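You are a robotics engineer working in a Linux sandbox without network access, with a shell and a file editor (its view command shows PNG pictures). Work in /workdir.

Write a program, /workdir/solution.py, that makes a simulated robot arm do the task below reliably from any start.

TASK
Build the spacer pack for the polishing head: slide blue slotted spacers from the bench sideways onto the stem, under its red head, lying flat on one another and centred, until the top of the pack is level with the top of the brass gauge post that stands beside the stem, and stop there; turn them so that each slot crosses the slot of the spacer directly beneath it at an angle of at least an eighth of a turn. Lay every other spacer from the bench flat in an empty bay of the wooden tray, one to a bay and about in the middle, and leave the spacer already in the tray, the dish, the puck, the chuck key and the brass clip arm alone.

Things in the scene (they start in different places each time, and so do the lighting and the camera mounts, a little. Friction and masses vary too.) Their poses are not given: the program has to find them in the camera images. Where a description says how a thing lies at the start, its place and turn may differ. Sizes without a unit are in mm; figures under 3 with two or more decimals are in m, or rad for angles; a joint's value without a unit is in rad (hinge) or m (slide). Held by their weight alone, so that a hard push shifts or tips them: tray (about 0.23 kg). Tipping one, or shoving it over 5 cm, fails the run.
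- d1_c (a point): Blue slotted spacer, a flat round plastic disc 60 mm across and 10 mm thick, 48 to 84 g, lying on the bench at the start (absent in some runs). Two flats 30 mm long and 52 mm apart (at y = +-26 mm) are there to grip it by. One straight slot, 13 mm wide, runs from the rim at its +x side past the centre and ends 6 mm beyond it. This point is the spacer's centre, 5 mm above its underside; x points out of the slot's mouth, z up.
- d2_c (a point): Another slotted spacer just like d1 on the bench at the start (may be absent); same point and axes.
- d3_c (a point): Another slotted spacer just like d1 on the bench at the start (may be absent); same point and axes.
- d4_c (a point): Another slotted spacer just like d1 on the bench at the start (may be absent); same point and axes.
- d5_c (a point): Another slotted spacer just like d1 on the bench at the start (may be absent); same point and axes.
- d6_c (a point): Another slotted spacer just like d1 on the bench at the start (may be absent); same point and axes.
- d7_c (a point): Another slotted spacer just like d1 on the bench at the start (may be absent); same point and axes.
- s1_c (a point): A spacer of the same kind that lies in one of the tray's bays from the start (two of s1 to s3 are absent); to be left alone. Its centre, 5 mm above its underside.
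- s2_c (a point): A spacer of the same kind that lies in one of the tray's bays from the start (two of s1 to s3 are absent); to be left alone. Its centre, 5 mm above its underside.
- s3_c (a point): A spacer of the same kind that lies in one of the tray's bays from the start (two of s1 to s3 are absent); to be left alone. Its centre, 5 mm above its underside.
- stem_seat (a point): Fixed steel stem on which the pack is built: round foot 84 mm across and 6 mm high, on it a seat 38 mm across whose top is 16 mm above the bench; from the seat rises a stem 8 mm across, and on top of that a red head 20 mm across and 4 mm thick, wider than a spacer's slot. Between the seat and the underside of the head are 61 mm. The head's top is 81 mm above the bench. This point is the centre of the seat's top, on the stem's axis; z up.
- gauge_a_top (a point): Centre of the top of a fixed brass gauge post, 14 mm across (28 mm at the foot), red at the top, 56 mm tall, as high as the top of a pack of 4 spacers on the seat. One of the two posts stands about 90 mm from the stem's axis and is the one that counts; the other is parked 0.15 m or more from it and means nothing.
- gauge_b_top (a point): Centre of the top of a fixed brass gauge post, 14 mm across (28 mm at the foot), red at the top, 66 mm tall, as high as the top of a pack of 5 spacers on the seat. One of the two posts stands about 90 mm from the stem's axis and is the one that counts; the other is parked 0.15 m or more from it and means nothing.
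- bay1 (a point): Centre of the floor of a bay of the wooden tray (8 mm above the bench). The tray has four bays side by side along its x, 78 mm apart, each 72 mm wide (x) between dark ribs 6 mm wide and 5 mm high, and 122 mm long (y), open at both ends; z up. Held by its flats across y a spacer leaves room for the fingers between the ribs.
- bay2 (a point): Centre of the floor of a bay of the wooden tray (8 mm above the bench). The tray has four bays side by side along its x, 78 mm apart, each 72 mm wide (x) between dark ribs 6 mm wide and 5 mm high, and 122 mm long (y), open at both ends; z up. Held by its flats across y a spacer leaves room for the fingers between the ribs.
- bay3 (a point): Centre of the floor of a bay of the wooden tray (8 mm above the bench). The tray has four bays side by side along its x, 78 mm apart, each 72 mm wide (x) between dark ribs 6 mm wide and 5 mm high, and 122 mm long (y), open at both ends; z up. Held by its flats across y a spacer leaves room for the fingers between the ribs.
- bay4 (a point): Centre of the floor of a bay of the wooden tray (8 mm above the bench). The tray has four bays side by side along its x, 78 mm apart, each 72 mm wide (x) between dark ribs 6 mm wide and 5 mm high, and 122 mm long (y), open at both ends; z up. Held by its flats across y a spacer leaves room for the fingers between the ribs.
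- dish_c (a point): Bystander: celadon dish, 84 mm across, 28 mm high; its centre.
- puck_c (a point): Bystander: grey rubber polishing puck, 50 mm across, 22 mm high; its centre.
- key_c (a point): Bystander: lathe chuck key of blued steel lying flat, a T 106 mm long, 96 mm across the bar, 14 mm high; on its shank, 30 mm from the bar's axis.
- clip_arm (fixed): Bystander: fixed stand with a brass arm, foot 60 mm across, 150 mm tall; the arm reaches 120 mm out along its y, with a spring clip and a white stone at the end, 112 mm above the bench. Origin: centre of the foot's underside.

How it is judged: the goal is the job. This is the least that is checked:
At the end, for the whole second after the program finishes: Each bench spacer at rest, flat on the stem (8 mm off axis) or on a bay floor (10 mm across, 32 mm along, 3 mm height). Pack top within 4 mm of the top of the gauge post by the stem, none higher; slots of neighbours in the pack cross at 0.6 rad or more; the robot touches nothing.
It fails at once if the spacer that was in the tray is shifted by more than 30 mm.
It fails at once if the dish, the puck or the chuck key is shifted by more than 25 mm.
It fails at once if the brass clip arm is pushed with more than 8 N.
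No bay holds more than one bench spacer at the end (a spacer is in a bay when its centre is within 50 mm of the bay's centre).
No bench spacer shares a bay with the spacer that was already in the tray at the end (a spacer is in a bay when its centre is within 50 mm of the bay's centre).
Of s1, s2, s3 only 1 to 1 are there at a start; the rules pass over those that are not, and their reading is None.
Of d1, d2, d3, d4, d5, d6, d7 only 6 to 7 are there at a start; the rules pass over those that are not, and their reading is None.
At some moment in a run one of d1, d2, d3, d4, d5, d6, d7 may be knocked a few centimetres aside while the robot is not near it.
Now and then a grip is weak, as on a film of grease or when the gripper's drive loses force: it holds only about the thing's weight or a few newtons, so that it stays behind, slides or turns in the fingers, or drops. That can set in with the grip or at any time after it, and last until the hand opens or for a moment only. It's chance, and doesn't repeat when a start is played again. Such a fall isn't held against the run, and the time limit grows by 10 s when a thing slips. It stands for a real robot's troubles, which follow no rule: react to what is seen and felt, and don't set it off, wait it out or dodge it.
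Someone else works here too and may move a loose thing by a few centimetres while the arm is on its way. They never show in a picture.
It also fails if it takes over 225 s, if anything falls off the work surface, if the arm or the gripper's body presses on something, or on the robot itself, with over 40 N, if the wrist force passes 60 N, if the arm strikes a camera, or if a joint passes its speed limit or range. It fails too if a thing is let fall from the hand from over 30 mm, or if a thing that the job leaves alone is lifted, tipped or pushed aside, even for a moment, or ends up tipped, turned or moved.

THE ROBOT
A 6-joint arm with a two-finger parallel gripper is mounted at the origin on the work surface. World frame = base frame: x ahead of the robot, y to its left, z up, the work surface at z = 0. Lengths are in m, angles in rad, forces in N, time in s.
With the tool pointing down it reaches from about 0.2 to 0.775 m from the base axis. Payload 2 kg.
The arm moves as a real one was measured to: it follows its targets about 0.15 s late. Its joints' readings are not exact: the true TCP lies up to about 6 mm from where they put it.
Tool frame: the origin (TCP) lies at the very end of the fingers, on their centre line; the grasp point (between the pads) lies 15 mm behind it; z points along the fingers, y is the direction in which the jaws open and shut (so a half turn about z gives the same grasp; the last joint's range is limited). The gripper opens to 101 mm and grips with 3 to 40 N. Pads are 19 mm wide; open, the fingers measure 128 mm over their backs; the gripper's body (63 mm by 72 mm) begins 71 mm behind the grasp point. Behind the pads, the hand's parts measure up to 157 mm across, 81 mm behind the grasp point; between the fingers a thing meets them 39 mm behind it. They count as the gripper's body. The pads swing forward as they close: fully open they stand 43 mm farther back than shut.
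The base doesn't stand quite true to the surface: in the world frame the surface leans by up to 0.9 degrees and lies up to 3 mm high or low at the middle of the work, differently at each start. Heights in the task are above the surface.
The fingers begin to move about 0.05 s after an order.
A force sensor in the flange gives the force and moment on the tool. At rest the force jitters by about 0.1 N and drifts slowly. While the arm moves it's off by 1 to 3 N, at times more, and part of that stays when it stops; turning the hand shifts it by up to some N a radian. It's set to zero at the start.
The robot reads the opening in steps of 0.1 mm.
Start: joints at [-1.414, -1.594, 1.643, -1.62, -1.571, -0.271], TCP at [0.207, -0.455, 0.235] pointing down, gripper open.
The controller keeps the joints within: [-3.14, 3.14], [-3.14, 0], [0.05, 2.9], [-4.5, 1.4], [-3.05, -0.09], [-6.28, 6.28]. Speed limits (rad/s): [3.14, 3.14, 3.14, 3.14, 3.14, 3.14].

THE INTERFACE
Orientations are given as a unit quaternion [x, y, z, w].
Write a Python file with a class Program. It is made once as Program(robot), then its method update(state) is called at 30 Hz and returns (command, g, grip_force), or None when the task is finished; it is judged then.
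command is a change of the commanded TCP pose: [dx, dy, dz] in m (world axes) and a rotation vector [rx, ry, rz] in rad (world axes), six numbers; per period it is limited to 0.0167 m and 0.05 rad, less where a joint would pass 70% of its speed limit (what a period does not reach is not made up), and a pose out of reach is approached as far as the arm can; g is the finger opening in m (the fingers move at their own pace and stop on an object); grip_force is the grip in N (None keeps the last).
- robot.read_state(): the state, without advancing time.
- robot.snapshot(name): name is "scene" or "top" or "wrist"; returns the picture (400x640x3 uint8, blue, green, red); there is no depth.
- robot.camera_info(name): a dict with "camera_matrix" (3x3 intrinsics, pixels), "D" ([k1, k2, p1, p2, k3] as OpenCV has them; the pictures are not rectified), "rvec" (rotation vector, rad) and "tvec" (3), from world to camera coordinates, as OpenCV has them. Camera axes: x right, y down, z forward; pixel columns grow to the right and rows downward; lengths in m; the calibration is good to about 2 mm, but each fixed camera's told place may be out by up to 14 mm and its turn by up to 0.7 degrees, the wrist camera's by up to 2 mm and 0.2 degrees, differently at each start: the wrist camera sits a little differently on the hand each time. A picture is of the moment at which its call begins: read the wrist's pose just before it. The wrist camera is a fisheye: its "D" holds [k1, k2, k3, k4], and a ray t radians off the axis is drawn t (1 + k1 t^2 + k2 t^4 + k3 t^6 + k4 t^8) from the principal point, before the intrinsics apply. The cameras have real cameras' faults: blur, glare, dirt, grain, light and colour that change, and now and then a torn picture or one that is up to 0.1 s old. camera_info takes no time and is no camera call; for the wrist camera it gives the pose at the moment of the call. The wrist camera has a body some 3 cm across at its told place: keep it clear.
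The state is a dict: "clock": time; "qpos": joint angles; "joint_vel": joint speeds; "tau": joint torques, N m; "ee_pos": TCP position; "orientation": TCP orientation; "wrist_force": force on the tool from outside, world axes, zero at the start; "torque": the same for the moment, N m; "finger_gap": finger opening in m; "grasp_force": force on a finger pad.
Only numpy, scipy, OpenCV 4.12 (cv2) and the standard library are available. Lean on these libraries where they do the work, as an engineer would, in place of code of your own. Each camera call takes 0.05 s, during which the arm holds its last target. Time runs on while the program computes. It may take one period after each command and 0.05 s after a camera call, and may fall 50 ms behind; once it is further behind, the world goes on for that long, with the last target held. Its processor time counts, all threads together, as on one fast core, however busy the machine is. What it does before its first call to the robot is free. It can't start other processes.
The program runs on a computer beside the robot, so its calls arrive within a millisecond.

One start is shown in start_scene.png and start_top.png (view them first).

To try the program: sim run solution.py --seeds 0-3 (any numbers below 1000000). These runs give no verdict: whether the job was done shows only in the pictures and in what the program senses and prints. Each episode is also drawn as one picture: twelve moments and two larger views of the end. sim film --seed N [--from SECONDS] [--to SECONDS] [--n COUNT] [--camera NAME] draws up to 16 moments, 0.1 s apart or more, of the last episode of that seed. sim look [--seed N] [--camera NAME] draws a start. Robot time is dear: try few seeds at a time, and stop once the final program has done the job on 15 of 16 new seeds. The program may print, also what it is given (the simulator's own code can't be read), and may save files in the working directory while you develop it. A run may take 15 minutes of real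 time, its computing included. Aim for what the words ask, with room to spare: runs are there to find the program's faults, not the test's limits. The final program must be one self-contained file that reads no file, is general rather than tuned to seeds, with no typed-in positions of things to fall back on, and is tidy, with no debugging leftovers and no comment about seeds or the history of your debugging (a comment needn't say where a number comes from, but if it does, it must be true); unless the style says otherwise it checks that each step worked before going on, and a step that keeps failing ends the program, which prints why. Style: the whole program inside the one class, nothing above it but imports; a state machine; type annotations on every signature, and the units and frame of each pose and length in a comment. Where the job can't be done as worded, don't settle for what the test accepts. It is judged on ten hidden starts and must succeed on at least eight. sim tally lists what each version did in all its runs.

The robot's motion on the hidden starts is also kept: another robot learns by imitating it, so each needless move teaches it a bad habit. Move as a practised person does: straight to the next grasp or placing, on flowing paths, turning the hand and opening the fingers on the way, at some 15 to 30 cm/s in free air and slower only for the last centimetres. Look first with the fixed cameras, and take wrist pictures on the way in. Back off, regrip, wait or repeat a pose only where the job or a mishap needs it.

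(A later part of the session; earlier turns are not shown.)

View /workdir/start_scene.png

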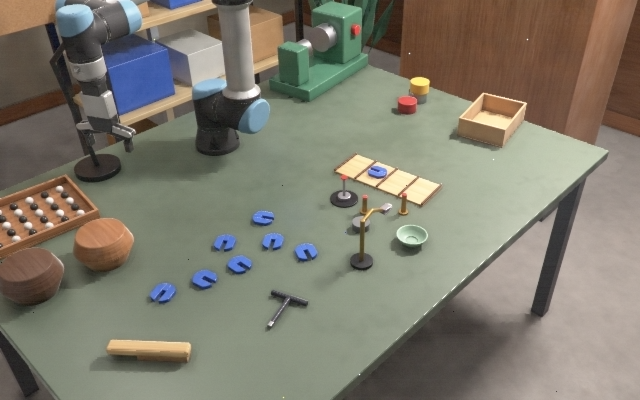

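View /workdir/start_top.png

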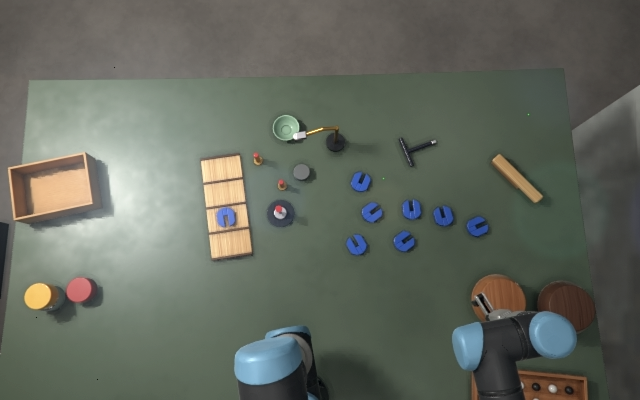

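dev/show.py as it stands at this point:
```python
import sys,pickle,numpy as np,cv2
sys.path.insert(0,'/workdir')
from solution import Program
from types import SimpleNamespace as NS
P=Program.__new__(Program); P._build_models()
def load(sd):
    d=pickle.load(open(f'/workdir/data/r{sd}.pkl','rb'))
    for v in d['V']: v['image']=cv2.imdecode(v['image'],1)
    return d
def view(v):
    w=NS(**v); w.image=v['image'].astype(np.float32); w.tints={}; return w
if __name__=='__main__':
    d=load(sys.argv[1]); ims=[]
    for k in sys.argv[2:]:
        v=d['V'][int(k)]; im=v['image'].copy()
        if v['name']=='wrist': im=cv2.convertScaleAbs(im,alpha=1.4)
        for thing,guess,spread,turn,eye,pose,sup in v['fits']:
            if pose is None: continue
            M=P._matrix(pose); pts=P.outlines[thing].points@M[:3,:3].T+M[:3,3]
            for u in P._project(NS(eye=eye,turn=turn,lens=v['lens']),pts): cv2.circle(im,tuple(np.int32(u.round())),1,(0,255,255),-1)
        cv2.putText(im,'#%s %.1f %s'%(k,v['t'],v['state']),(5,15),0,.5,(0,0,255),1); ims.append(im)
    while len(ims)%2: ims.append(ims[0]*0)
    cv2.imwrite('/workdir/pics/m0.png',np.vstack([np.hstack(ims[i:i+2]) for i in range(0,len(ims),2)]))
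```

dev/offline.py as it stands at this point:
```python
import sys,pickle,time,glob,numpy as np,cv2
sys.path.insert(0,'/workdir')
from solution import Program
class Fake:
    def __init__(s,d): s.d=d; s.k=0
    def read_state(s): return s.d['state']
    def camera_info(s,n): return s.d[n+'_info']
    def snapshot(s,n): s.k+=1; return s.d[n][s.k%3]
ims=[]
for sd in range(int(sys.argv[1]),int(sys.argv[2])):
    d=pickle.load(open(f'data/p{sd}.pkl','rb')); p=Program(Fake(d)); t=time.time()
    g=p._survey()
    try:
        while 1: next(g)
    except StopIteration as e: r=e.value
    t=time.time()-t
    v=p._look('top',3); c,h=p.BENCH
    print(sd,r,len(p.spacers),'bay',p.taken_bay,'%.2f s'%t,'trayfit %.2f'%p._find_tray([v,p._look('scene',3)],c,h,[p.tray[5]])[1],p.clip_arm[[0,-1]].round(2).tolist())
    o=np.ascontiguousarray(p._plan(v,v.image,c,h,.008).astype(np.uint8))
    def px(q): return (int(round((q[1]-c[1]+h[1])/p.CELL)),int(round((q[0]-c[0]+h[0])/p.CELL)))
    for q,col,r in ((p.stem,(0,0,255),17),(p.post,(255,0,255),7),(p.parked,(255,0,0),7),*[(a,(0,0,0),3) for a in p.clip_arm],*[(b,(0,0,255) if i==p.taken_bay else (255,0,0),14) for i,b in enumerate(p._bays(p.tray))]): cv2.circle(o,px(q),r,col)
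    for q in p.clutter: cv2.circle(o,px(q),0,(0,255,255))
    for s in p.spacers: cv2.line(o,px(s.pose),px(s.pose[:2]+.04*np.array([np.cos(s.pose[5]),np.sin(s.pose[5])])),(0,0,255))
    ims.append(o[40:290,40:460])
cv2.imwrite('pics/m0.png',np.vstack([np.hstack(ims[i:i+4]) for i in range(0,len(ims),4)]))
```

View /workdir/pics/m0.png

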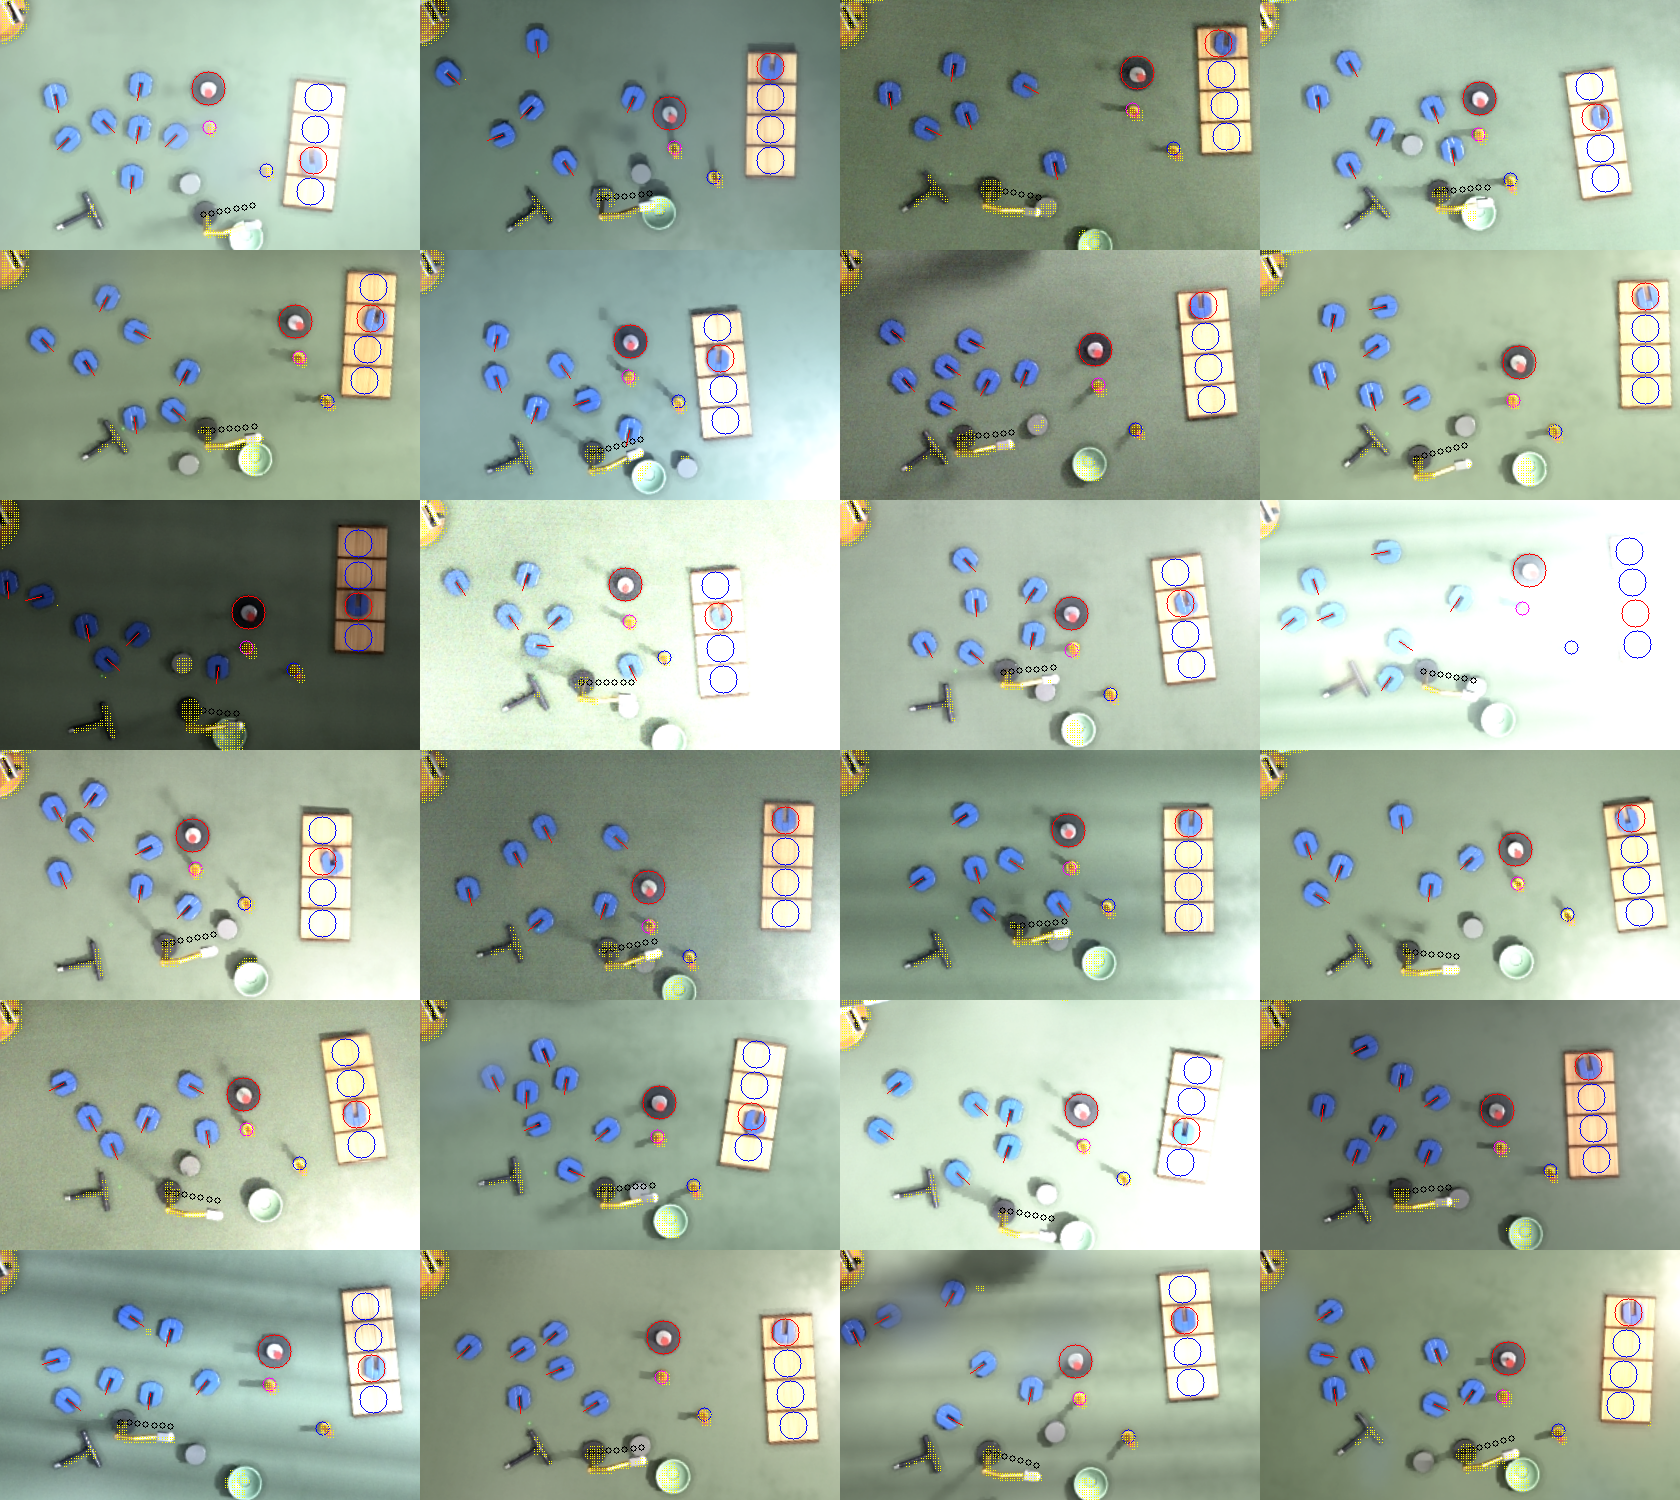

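```bash
cd /workdir; awk '$1>38 && $1<43' data/r0.txt | grep -E "==|fused" | cut -c1-100; echo; awk '$1>41.5 && $1<47' data/r5.txt | cut -c1-100 | head -50; grep LIES data/r[0245].txt; K=$(awk '$1>44.5 && $1<46' data/r5.txt | grep -o '#[0-9]*' | tr -d '#' | uniq | head -2); python3 dev/show.py 5 $K $(awk '$1>58.5 && $1<60' data/r5.txt | grep -o '#[0-9]*' | tr -d '#' | uniq | head -2)
```

View /workdir/pics/m0.png

View /workdir/pics/film_38_0.png

```text
38.54 == release aim [450.7 -43.0 65.7 0.0 0.0 -8.4] err [0.2 -0.0 -0.2 -0.0 -0.0 0.0] held [-0.3 -1
38.71 == choose aim [450.7 -43.0 65.7 0.0 0.0 -8.4] err [-0.0 0.0 -0.6 0.0 -0.0 0.0] held None gap 6
38.71 == reach aim [450.7 -43.0 65.7 0.0 0.0 -8.4] err [-0.0 0.0 -0.6 0.0 -0.0 0.0] held None gap 64
40.09       fused [576.7 -397.0 7.2 0.3 -0.3 -46.5] False zprior 7.2 0.2
40.31       fused [576.9 -396.6 7.3 0.3 -0.2 -46.7] True zprior 7.2 0.2
40.52       fused [576.9 -395.8 7.3 0.3 -0.1 -46.5] True zprior 7.2 0.2
40.74       fused [576.7 -394.5 7.3 0.3 0.0 -46.2] True zprior 7.3 0.2
40.96       fused [576.9 -394.6 7.3 0.2 -0.1 -45.8] True zprior 7.3 0.2
41.17       fused [576.5 -393.8 7.3 0.2 -0.1 -45.6] True zprior 7.3 0.2
41.39       fused [576.3 -393.4 7.3 0.3 -0.1 -45.5] True zprior 7.3 0.2
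41.74 == grasp aim [576.3 -393.4 7.3 0.0 0.0 -45.5] err [0.0 -0.1 6.3 -0.0 0.0 -0.0] held None gap 6
42.14 == stow aim [576.3 -393.4 7.3 0.0 0.0 -45.5] err [0.1 -0.1 0.4 -0.0 -0.0 -0.0] held [-0.2 -1.5

41.83 == release aim [423.6 197.4 18.6 0.0 0.0 5.5] err [-0.1 0.0 -0.2 -0.0 0.0 -0.0] held [0.3 -1.1
42.00    fit #117 spacer [424.0 196.3 17.8 -0.0 0.0 5.1] sup 0.96 shown 1.00
42.00    fit #117 spacer [424.0 196.3 17.8 -0.0 0.0 4.9] sup 0.98 shown 1.00
42.00 LIES True bay off 0.1 [424.0 196.3 17.6 0.0 0.0 5.5]
42.00 == choose aim [423.6 197.4 18.6 0.0 0.0 5.5] err [-0.0 0.0 -0.5 -0.0 0.0 -0.0] held None gap 6
42.00 == reach aim [423.6 197.4 18.6 0.0 0.0 5.5] err [-0.0 0.0 -0.5 -0.0 0.0 -0.0] held None gap 64
43.55    fit #118 spacer [681.5 -23.7 7.2 0.0 -0.1 -11.3] sup 0.97 shown 0.78
43.55       fused [681.4 -23.7 7.7 0.0 -0.1 -11.3] False zprior 7.7 0.2
43.77    fit #119 spacer [680.9 -23.2 8.1 -0.0 0.1 -11.4] sup 0.84 shown 1.00
43.77       fused [681.1 -23.4 7.7 -0.0 0.0 -11.3] True zprior 7.7 0.2
43.98    fit #120 spacer [680.7 -22.9 8.7 0.0 -0.1 -11.2] sup 0.47 shown 1.00
43.98    fit #120 spacer [679.2 -23.0 4.4 -0.1 0.2 168.4] sup 0.40 shown 1.00
43.98    fit #120 spacer [680.7 -23.0 9.1 -0.0 -0.0 -11.6] sup 0.47 shown 1.00
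44.20    fit #121 spacer [681.7 -22.8 10.6 -0.1 -0.1 -11.5] sup 0.45 shown 1.00
44.42    fit #122 spacer [680.5 -22.8 7.5 -0.1 -0.1 -10.7] sup 0.46 shown 1.00
44.63    fit #123 spacer [680.6 -22.7 8.5 0.0 0.0 -10.7] sup 0.44 shown 1.00
44.85    fit #124 spacer [680.5 -22.7 8.4 0.0 0.1 -10.8] sup 0.42 shown 1.00
45.07    fit #125 spacer [680.6 -22.8 8.4 -0.0 0.0 -10.5] sup 0.42 shown 1.00
45.28    fit #126 spacer [680.7 -22.7 8.8 0.0 0.1 -10.7] sup 0.42 shown 1.00
45.50    fit #127 spacer [680.6 -22.7 8.6 0.0 0.1 -10.6] sup 0.42 shown 1.00
45.72    fit #128 spacer [680.6 -22.8 8.5 0.0 0.0 -10.6] sup 0.42 shown 1.00
45.93    fit #129 spacer [680.6 -22.8 8.2 0.0 0.0 -10.5] sup 0.42 shown 1.00
46.05 RETRY reaching for a spacer: not seen clearly search
46.05 ->  search
46.05 == search aim [674.2 -22.0 29.3 0.0 0.0 -11.3] err [-0.0 0.0 -0.0 -0.0 0.0 -0.0] held None gap
data/r0.txt:9.19 LIES True pack off 1.2 [450.9 -44.7 25.5 0.0 0.0 -8.0]
data/r0.txt:15.41 LIES True pack off 0.0 [449.1 -43.8 35.5 0.0 0.0 -68.7]
data/r0.txt:22.12 LIES True pack off 1.1 [451.2 -45.0 45.5 0.0 0.0 -8.4]
data/r0.txt:29.01 LIES True pack off 1.4 [452.4 -42.8 55.5 0.0 0.0 54.5]
data/r0.txt:38.71 LIES True pack off 2.0 [452.2 -44.8 65.5 0.0 0.0 -8.4]
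data/r0.txt:47.04 LIES True bay off 1.0 [708.1 207.2 19.2 0.0 0.0 -6.3]
data/r0.txt:56.54 LIES True bay off 0.8 [551.1 225.0 20.1 0.0 0.0 -6.7]
data/r2.txt:9.50 LIES True pack off 0.5 [403.6 180.0 24.5 0.0 0.0 -6.9]
data/r2.txt:16.63 LIES True pack off 1.1 [405.0 181.1 34.5 0.0 0.0 61.2]
data/r2.txt:25.30 LIES True pack off 0.3 [403.8 179.9 44.7 0.0 0.0 -1.8]
data/r2.txt:33.28 LIES True pack off 1.4 [405.1 181.5 54.6 0.0 0.0 61.2]
data/r2.txt:41.78 LIES True pack off 0.5 [403.9 182.0 64.5 0.0 0.0 121.4]
data/r2.txt:52.37 LIES True bay off 0.3 [403.6 396.4 18.7 0.0 0.0 1.5]
data/r4.txt:9.26 LIES True pack off 0.2 [422.1 177.8 27.6 0.0 0.0 -28.6]
data/r4.txt:17.54 LIES True pack off 0.2 [422.6 179.6 37.5 0.0 0.0 34.3]
data/r4.txt:25.23 LIES True pack off 0.7 [420.6 182.2 47.5 0.0 0.0 94.7]
data/r4.txt:32.91 LIES True pack off 0.2 [422.8 179.9 57.6 0.0 0.0 32.0]
data/r4.txt:41.34 LIES True bay off 0.1 [571.0 358.7 18.3 0.0 0.0 -3.5]
data/r4.txt:51.24 LIES True bay off 0.0 [492.0 363.7 18.8 0.0 0.0 -3.0]
data/r4.txt:62.01 LIES True bay off 0.2 [335.6 368.6 19.7 0.0 0.0 -2.3]
data/r5.txt:11.82 LIES True pack off 0.4 [458.4 -23.4 21.0 0.0 0.0 -9.6]
data/r5.txt:19.73 LIES True pack off 0.4 [456.4 -24.9 32.8 0.0 0.0 -71.7]
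data/r5.txt:26.42 LIES True pack off 0.6 [459.8 -20.5 43.1 0.0 0.0 37.0]
data/r5.txt:33.82 LIES True pack off 0.6 [459.2 -24.3 53.1 0.0 0.0 -25.5]
data/r5.txt:42.00 LIES True bay off 0.1 [424.0 196.3 17.6 0.0 0.0 5.5]
data/r5.txt:56.43 LIES True bay off 0.2 [423.9 198.2 17.9 0.0 0.0 4.8]
```

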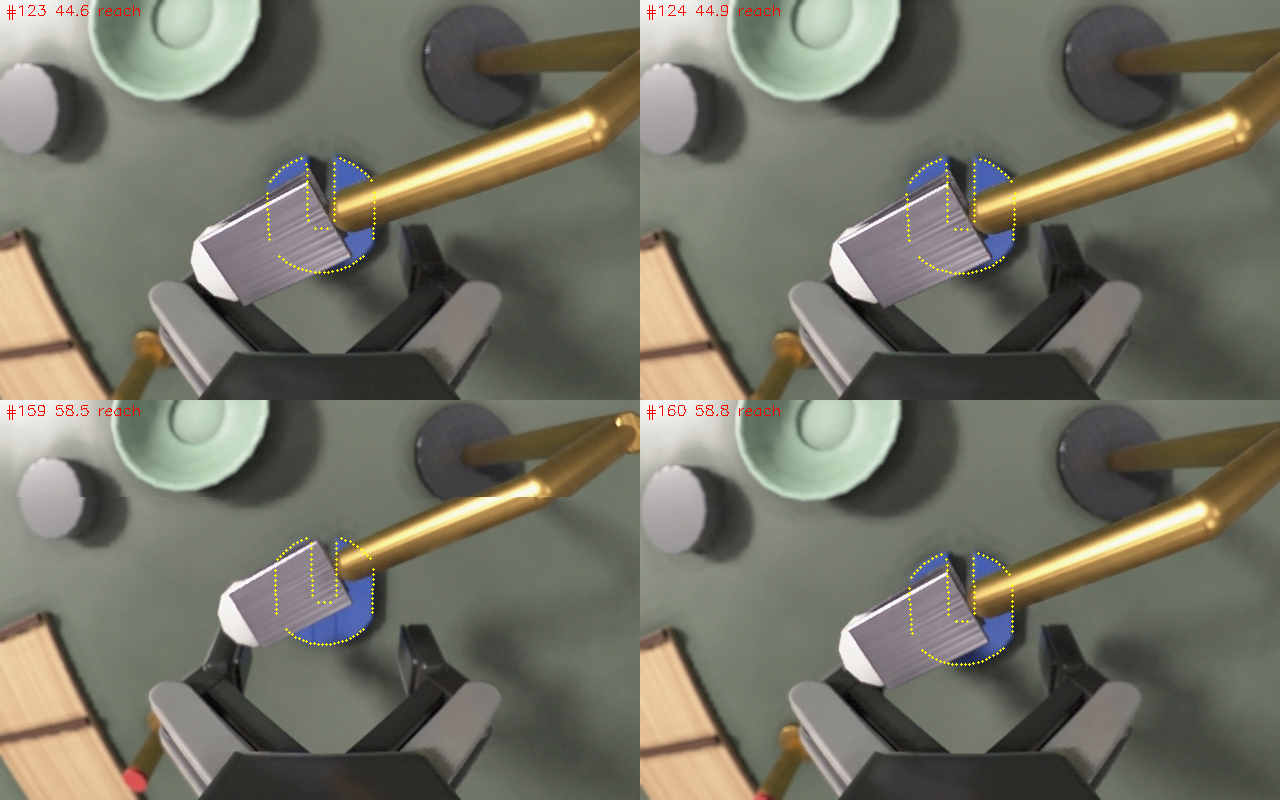

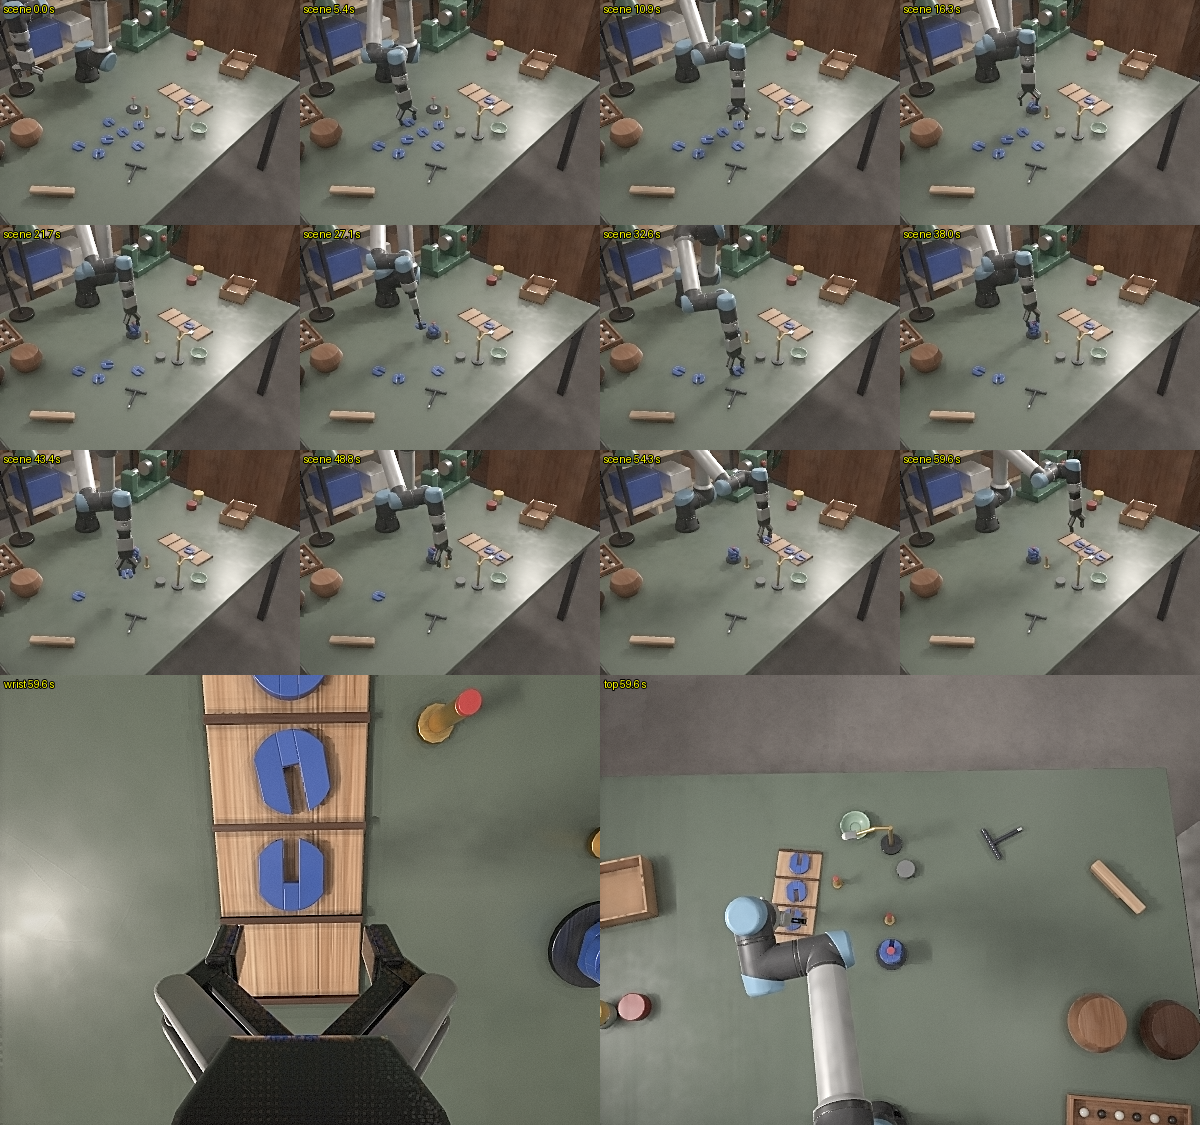

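```bash
cd /workdir; sim film --seed 0 --from 39.7 --to 40.4 --n 8 --camera scene;  sim film --seed 5 --from 46.2 --to 46.9 --n 8 --camera top; python3 -c "
import cv2,glob
for f in sorted(glob.glob('pics/part_*')): print(f,cv2.imread(f).shape)"
```

```text
picture: /workdir/pics/part_1_0.png
picture: /workdir/pics/part_2_5.png
pics/part_0_2.png (900, 1200, 3)
pics/part_1_0.png (900, 1200, 3)
pics/part_2_5.png (900, 1200, 3)
```

View /workdir/pics/part_1_0.png

View /workdir/pics/part_2_5.png

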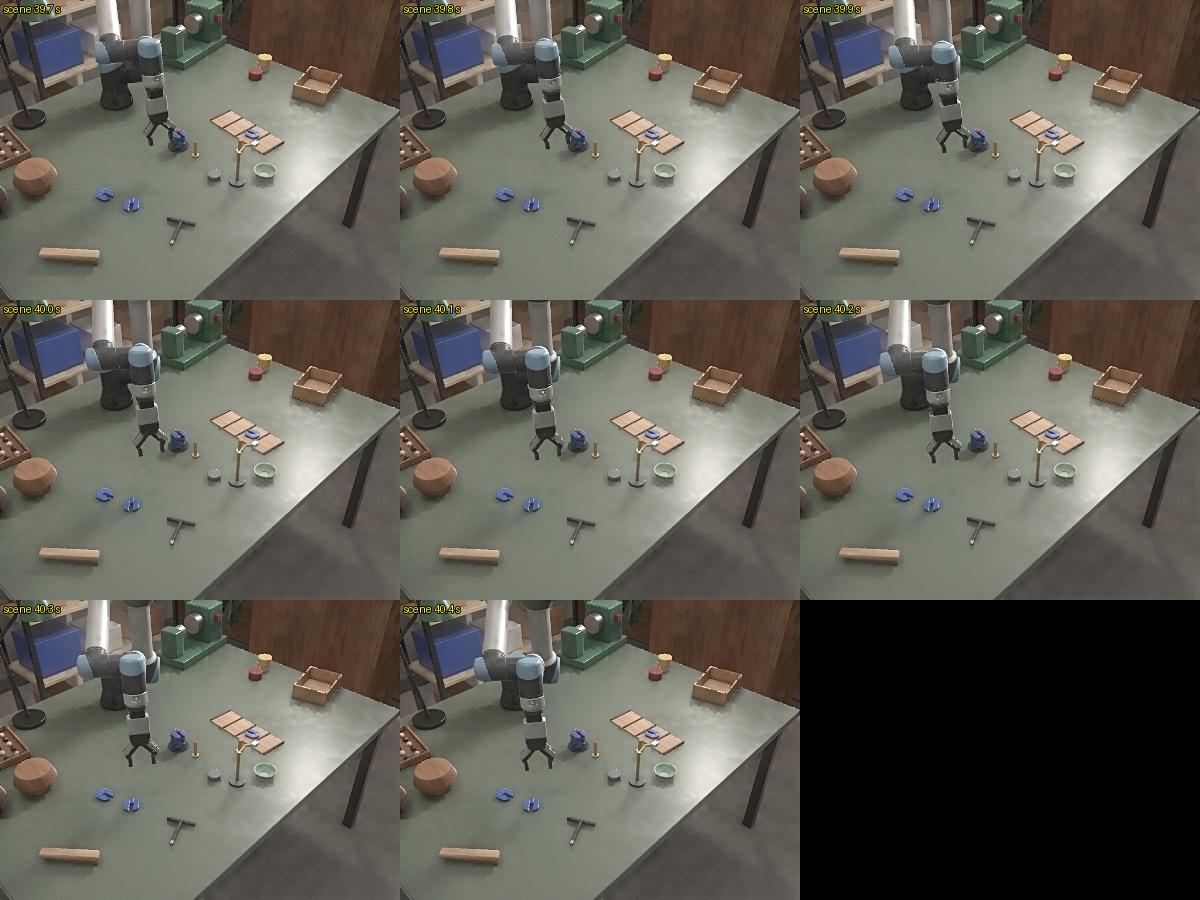

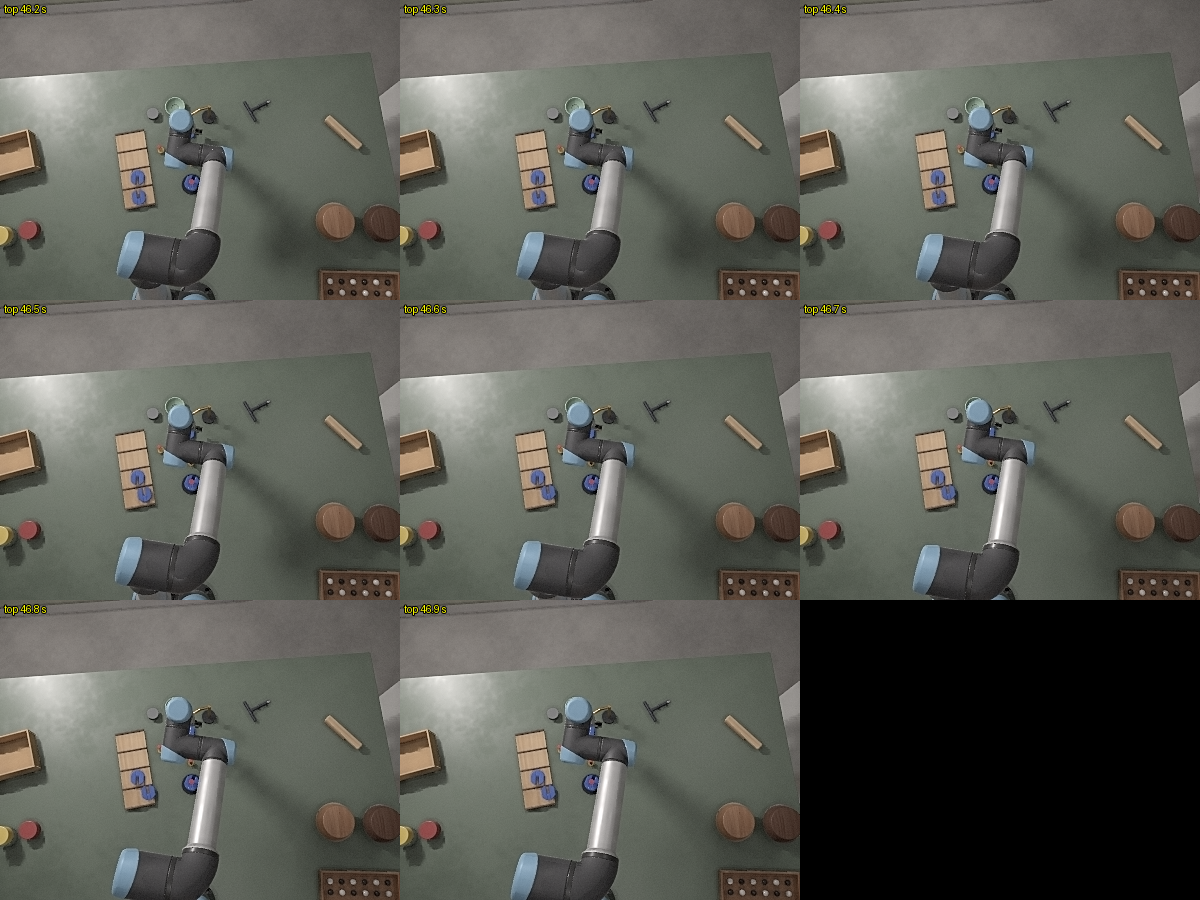

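```bash
cd /workdir; mkdir -p data/look; for s in $(seq 100 179); do f=$(sim look --seed $s --camera top | awk '{print $2}'); mv $f data/look/$s.png; done; python3 - <<'E'
import cv2,numpy as np
ims=[]
for s in range(100,180):
    im=cv2.resize(cv2.imread(f'data/look/{s}.png')[100:215,265:415],None,fx=1.35,fy=1.35,interpolation=cv2.INTER_CUBIC); cv2.putText(im,str(s),(2,12),0,.4,(0,0,255)); ims.append(im)
cv2.imwrite('pics/m0.png',np.vstack([np.hstack(ims[i:i+8]) for i in range(0,80,8)]))
E
```

View /workdir/pics/m0.png

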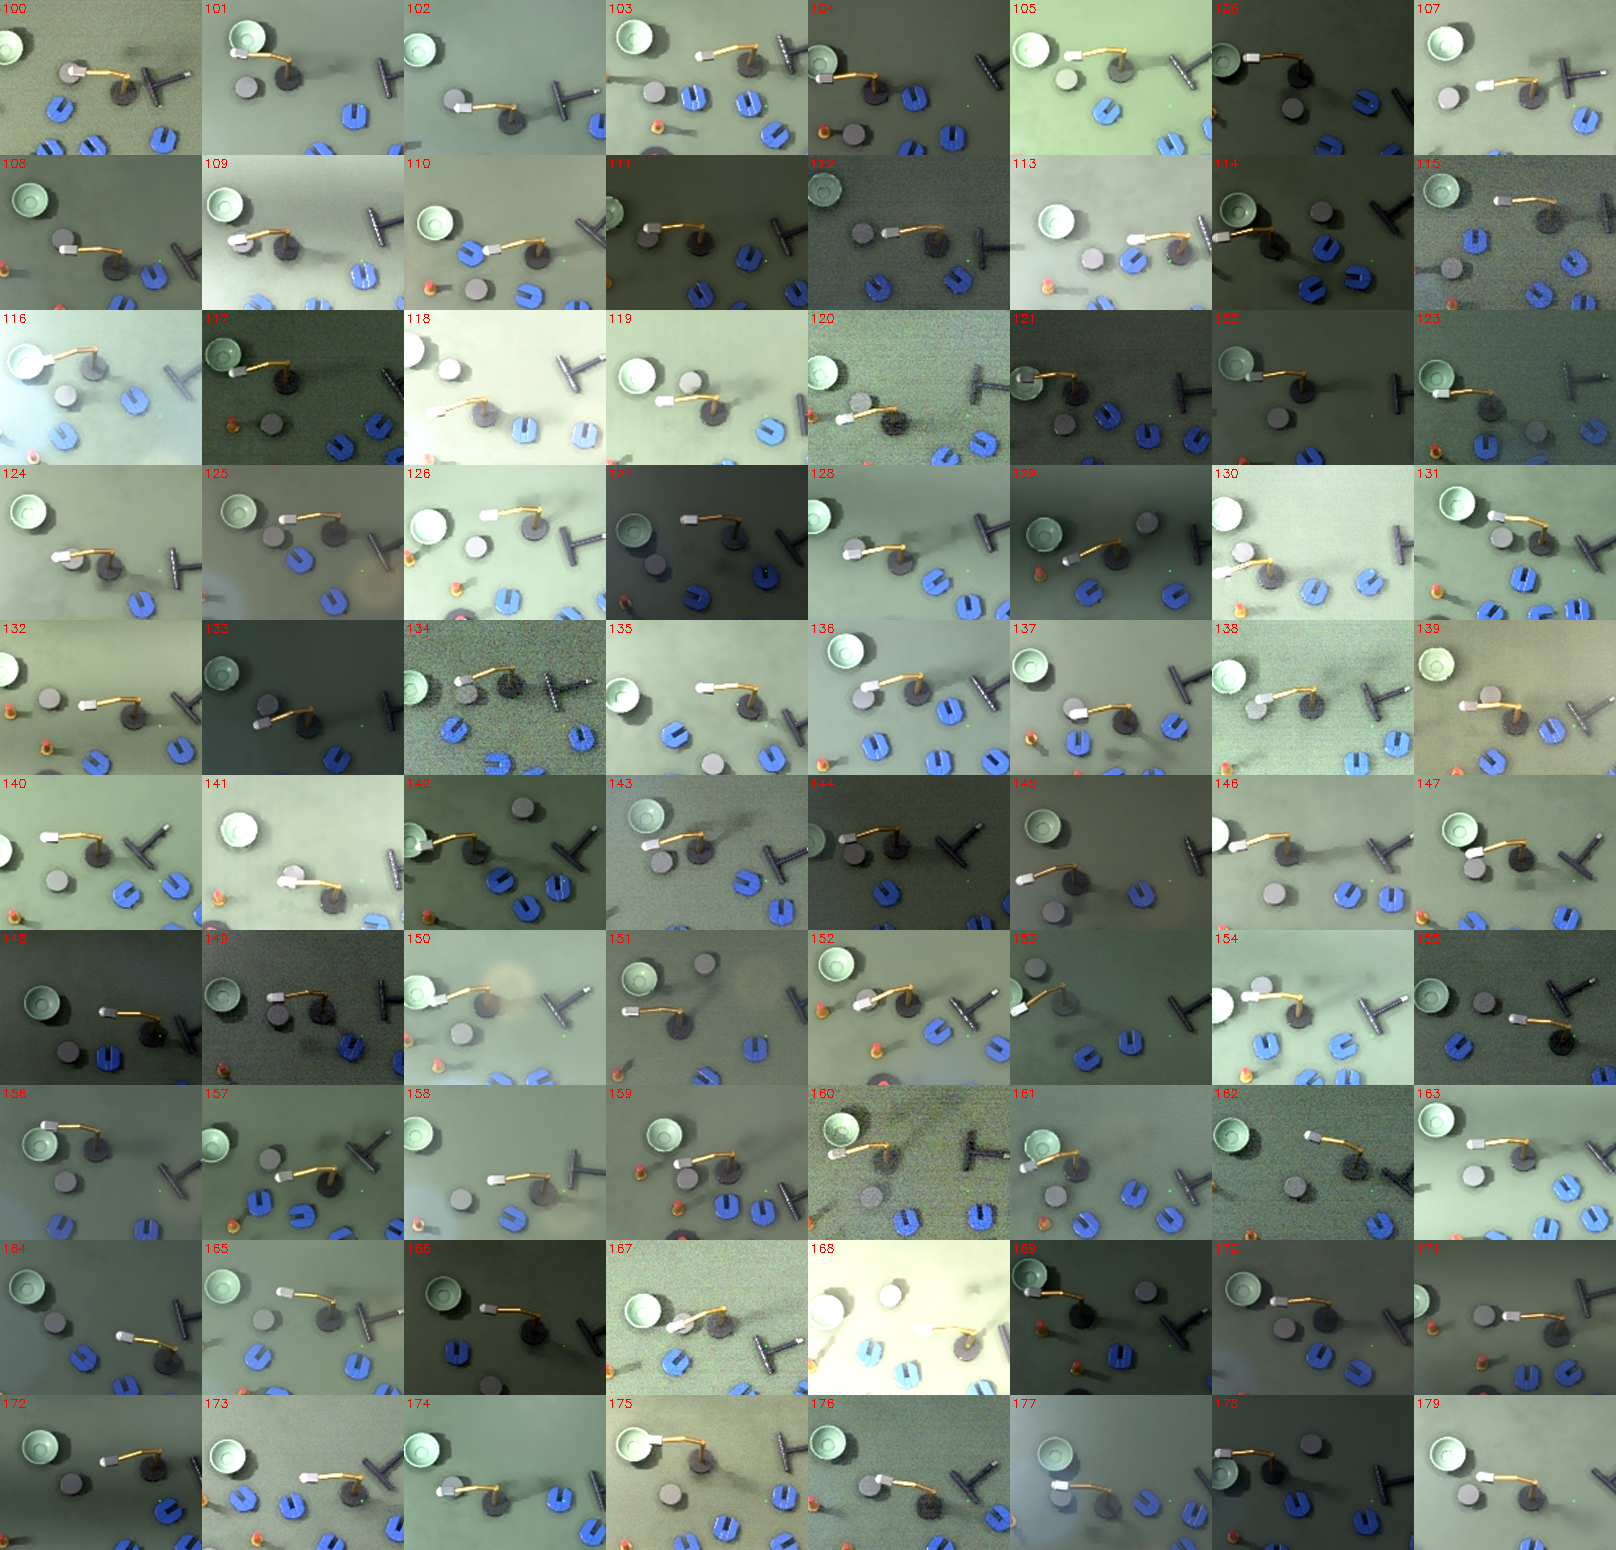

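```bash
cd /workdir; python3 dev/show.py 5 118 119 120 123; cat > dev/k.py <<'E'
from show import *
d=load(5)
for k in (118,119,120,123): print(k,d['V'][k]['eye'].round(3),d['V'][k]['grip'].round(3))
E
python3 dev/k.py
```

View /workdir/pics/m0.png

```text
118 [0.651 0.003 0.261] [ 0.585  0.01   0.083 -0.     0.    -0.123]
119 [ 0.694 -0.015  0.258] [ 0.628 -0.006  0.079 -0.    -0.    -0.155]
120 [ 0.723 -0.027  0.246] [ 0.657 -0.016  0.067 -0.    -0.    -0.185]
123 [ 0.739 -0.034  0.209] [ 0.674 -0.022  0.03   0.     0.    -0.198]
```

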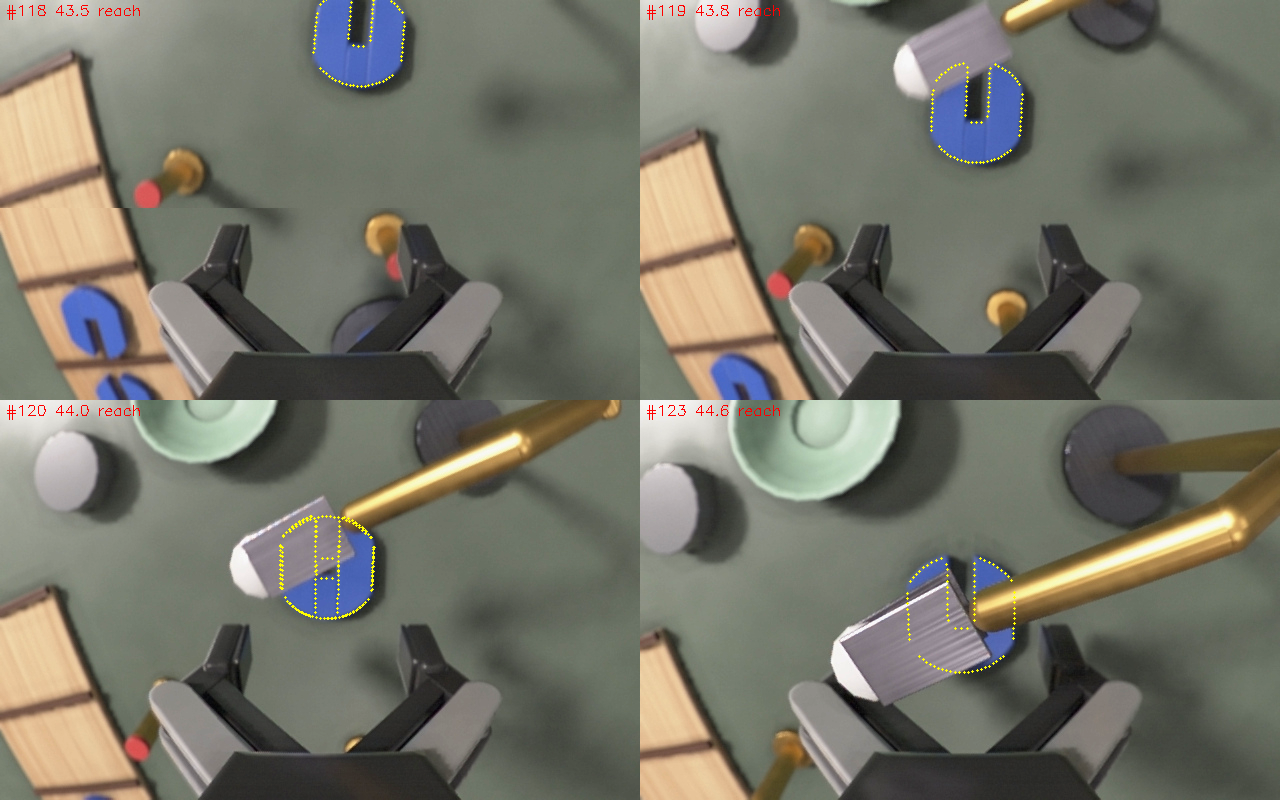

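```bash
cd /workdir; cat > dev/k.py <<'E'
from show import *
np.set_printoptions(precision=3,suppress=True)
d=load(5)
def tri(obs):
    A=np.zeros((3,3));b=np.zeros(3)
    for k,u,w in obs:
        v=d['V'][k]; n=cv2.fisheye.undistortPoints(np.array([[[u,w]]],float),*v['lens'])[0,0]; r=v['turn'].T@np.r_[n,1]; r/=np.linalg.norm(r); M=np.eye(3)-np.outer(r,r); A+=M;b+=M@v['eye']
    return np.linalg.solve(A,b)
print('stone tip',tri([(119,255,72),(120,231,172),(123,192,265)]))
print('clip near corner',tri([(119,290,97),(120,268,198),(123,245,306)]))
print('clip inner corner',tri([(119,372,58),(120,353,155),(123,351,259)]))
print('clip far corner',tri([(119,348,2),(120,323,97),(123,307,172)]))
print('rod end',tri([(119,370,22),(120,350,118),(123,342,212)]))
print('elbow',tri([(120,518,45),(123,592,127)]))
print('foot',tri([(119,475,8),(120,460,42),(123,481,66)]))
print('pole top',tri([(120,610,8),(123,700,30)]))
E
python3 dev/k.py; python3 dev/offline.py 4 8 | sed -n 2p; grep -m3 "fused" data/r5.txt; python3 -c "
import pickle;d=pickle.load(open('data/r5.pkl','rb'));print([v['eye'] for v in d['V'] if v['name']=='top'][0::4])"
```

```text
stone tip [0.704 0.005 0.115]
clip near corner [ 0.694 -0.006  0.12 ]
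clip inner corner [ 0.703 -0.034  0.123]
clip far corner [ 0.722 -0.028  0.121]
rod end [ 0.714 -0.034  0.125]
elbow [ 0.728 -0.077  0.151]
foot [ 0.739 -0.121 -0.006]
pole top [ 0.74  -0.114  0.147]
5 choose 6 bay 1 0.70 s trayfit 1.43 [[0.73, -0.12], [0.7, 0.0]]
0.03       fused [453.5 -29.9 81.6 0.0 -0.0 0.0] False zprior 81.0 5.0
0.03       fused [440.7 -364.2 3.7 0.2 0.5 -10.2] False zprior 5.0 6.0
0.97       fused [453.7 -30.1 81.8 0.0 -0.0 0.0] True zprior 81.0 5.0
[array([ 0.24767026, -0.05810112,  1.5188708 ]), array([ 0.25607576, -0.06277153,  1.5188708 ]), array([ 0.25607576, -0.06277153,  1.5188708 ]), array([ 0.25607576, -0.06277153,  1.5188708 ])]
```

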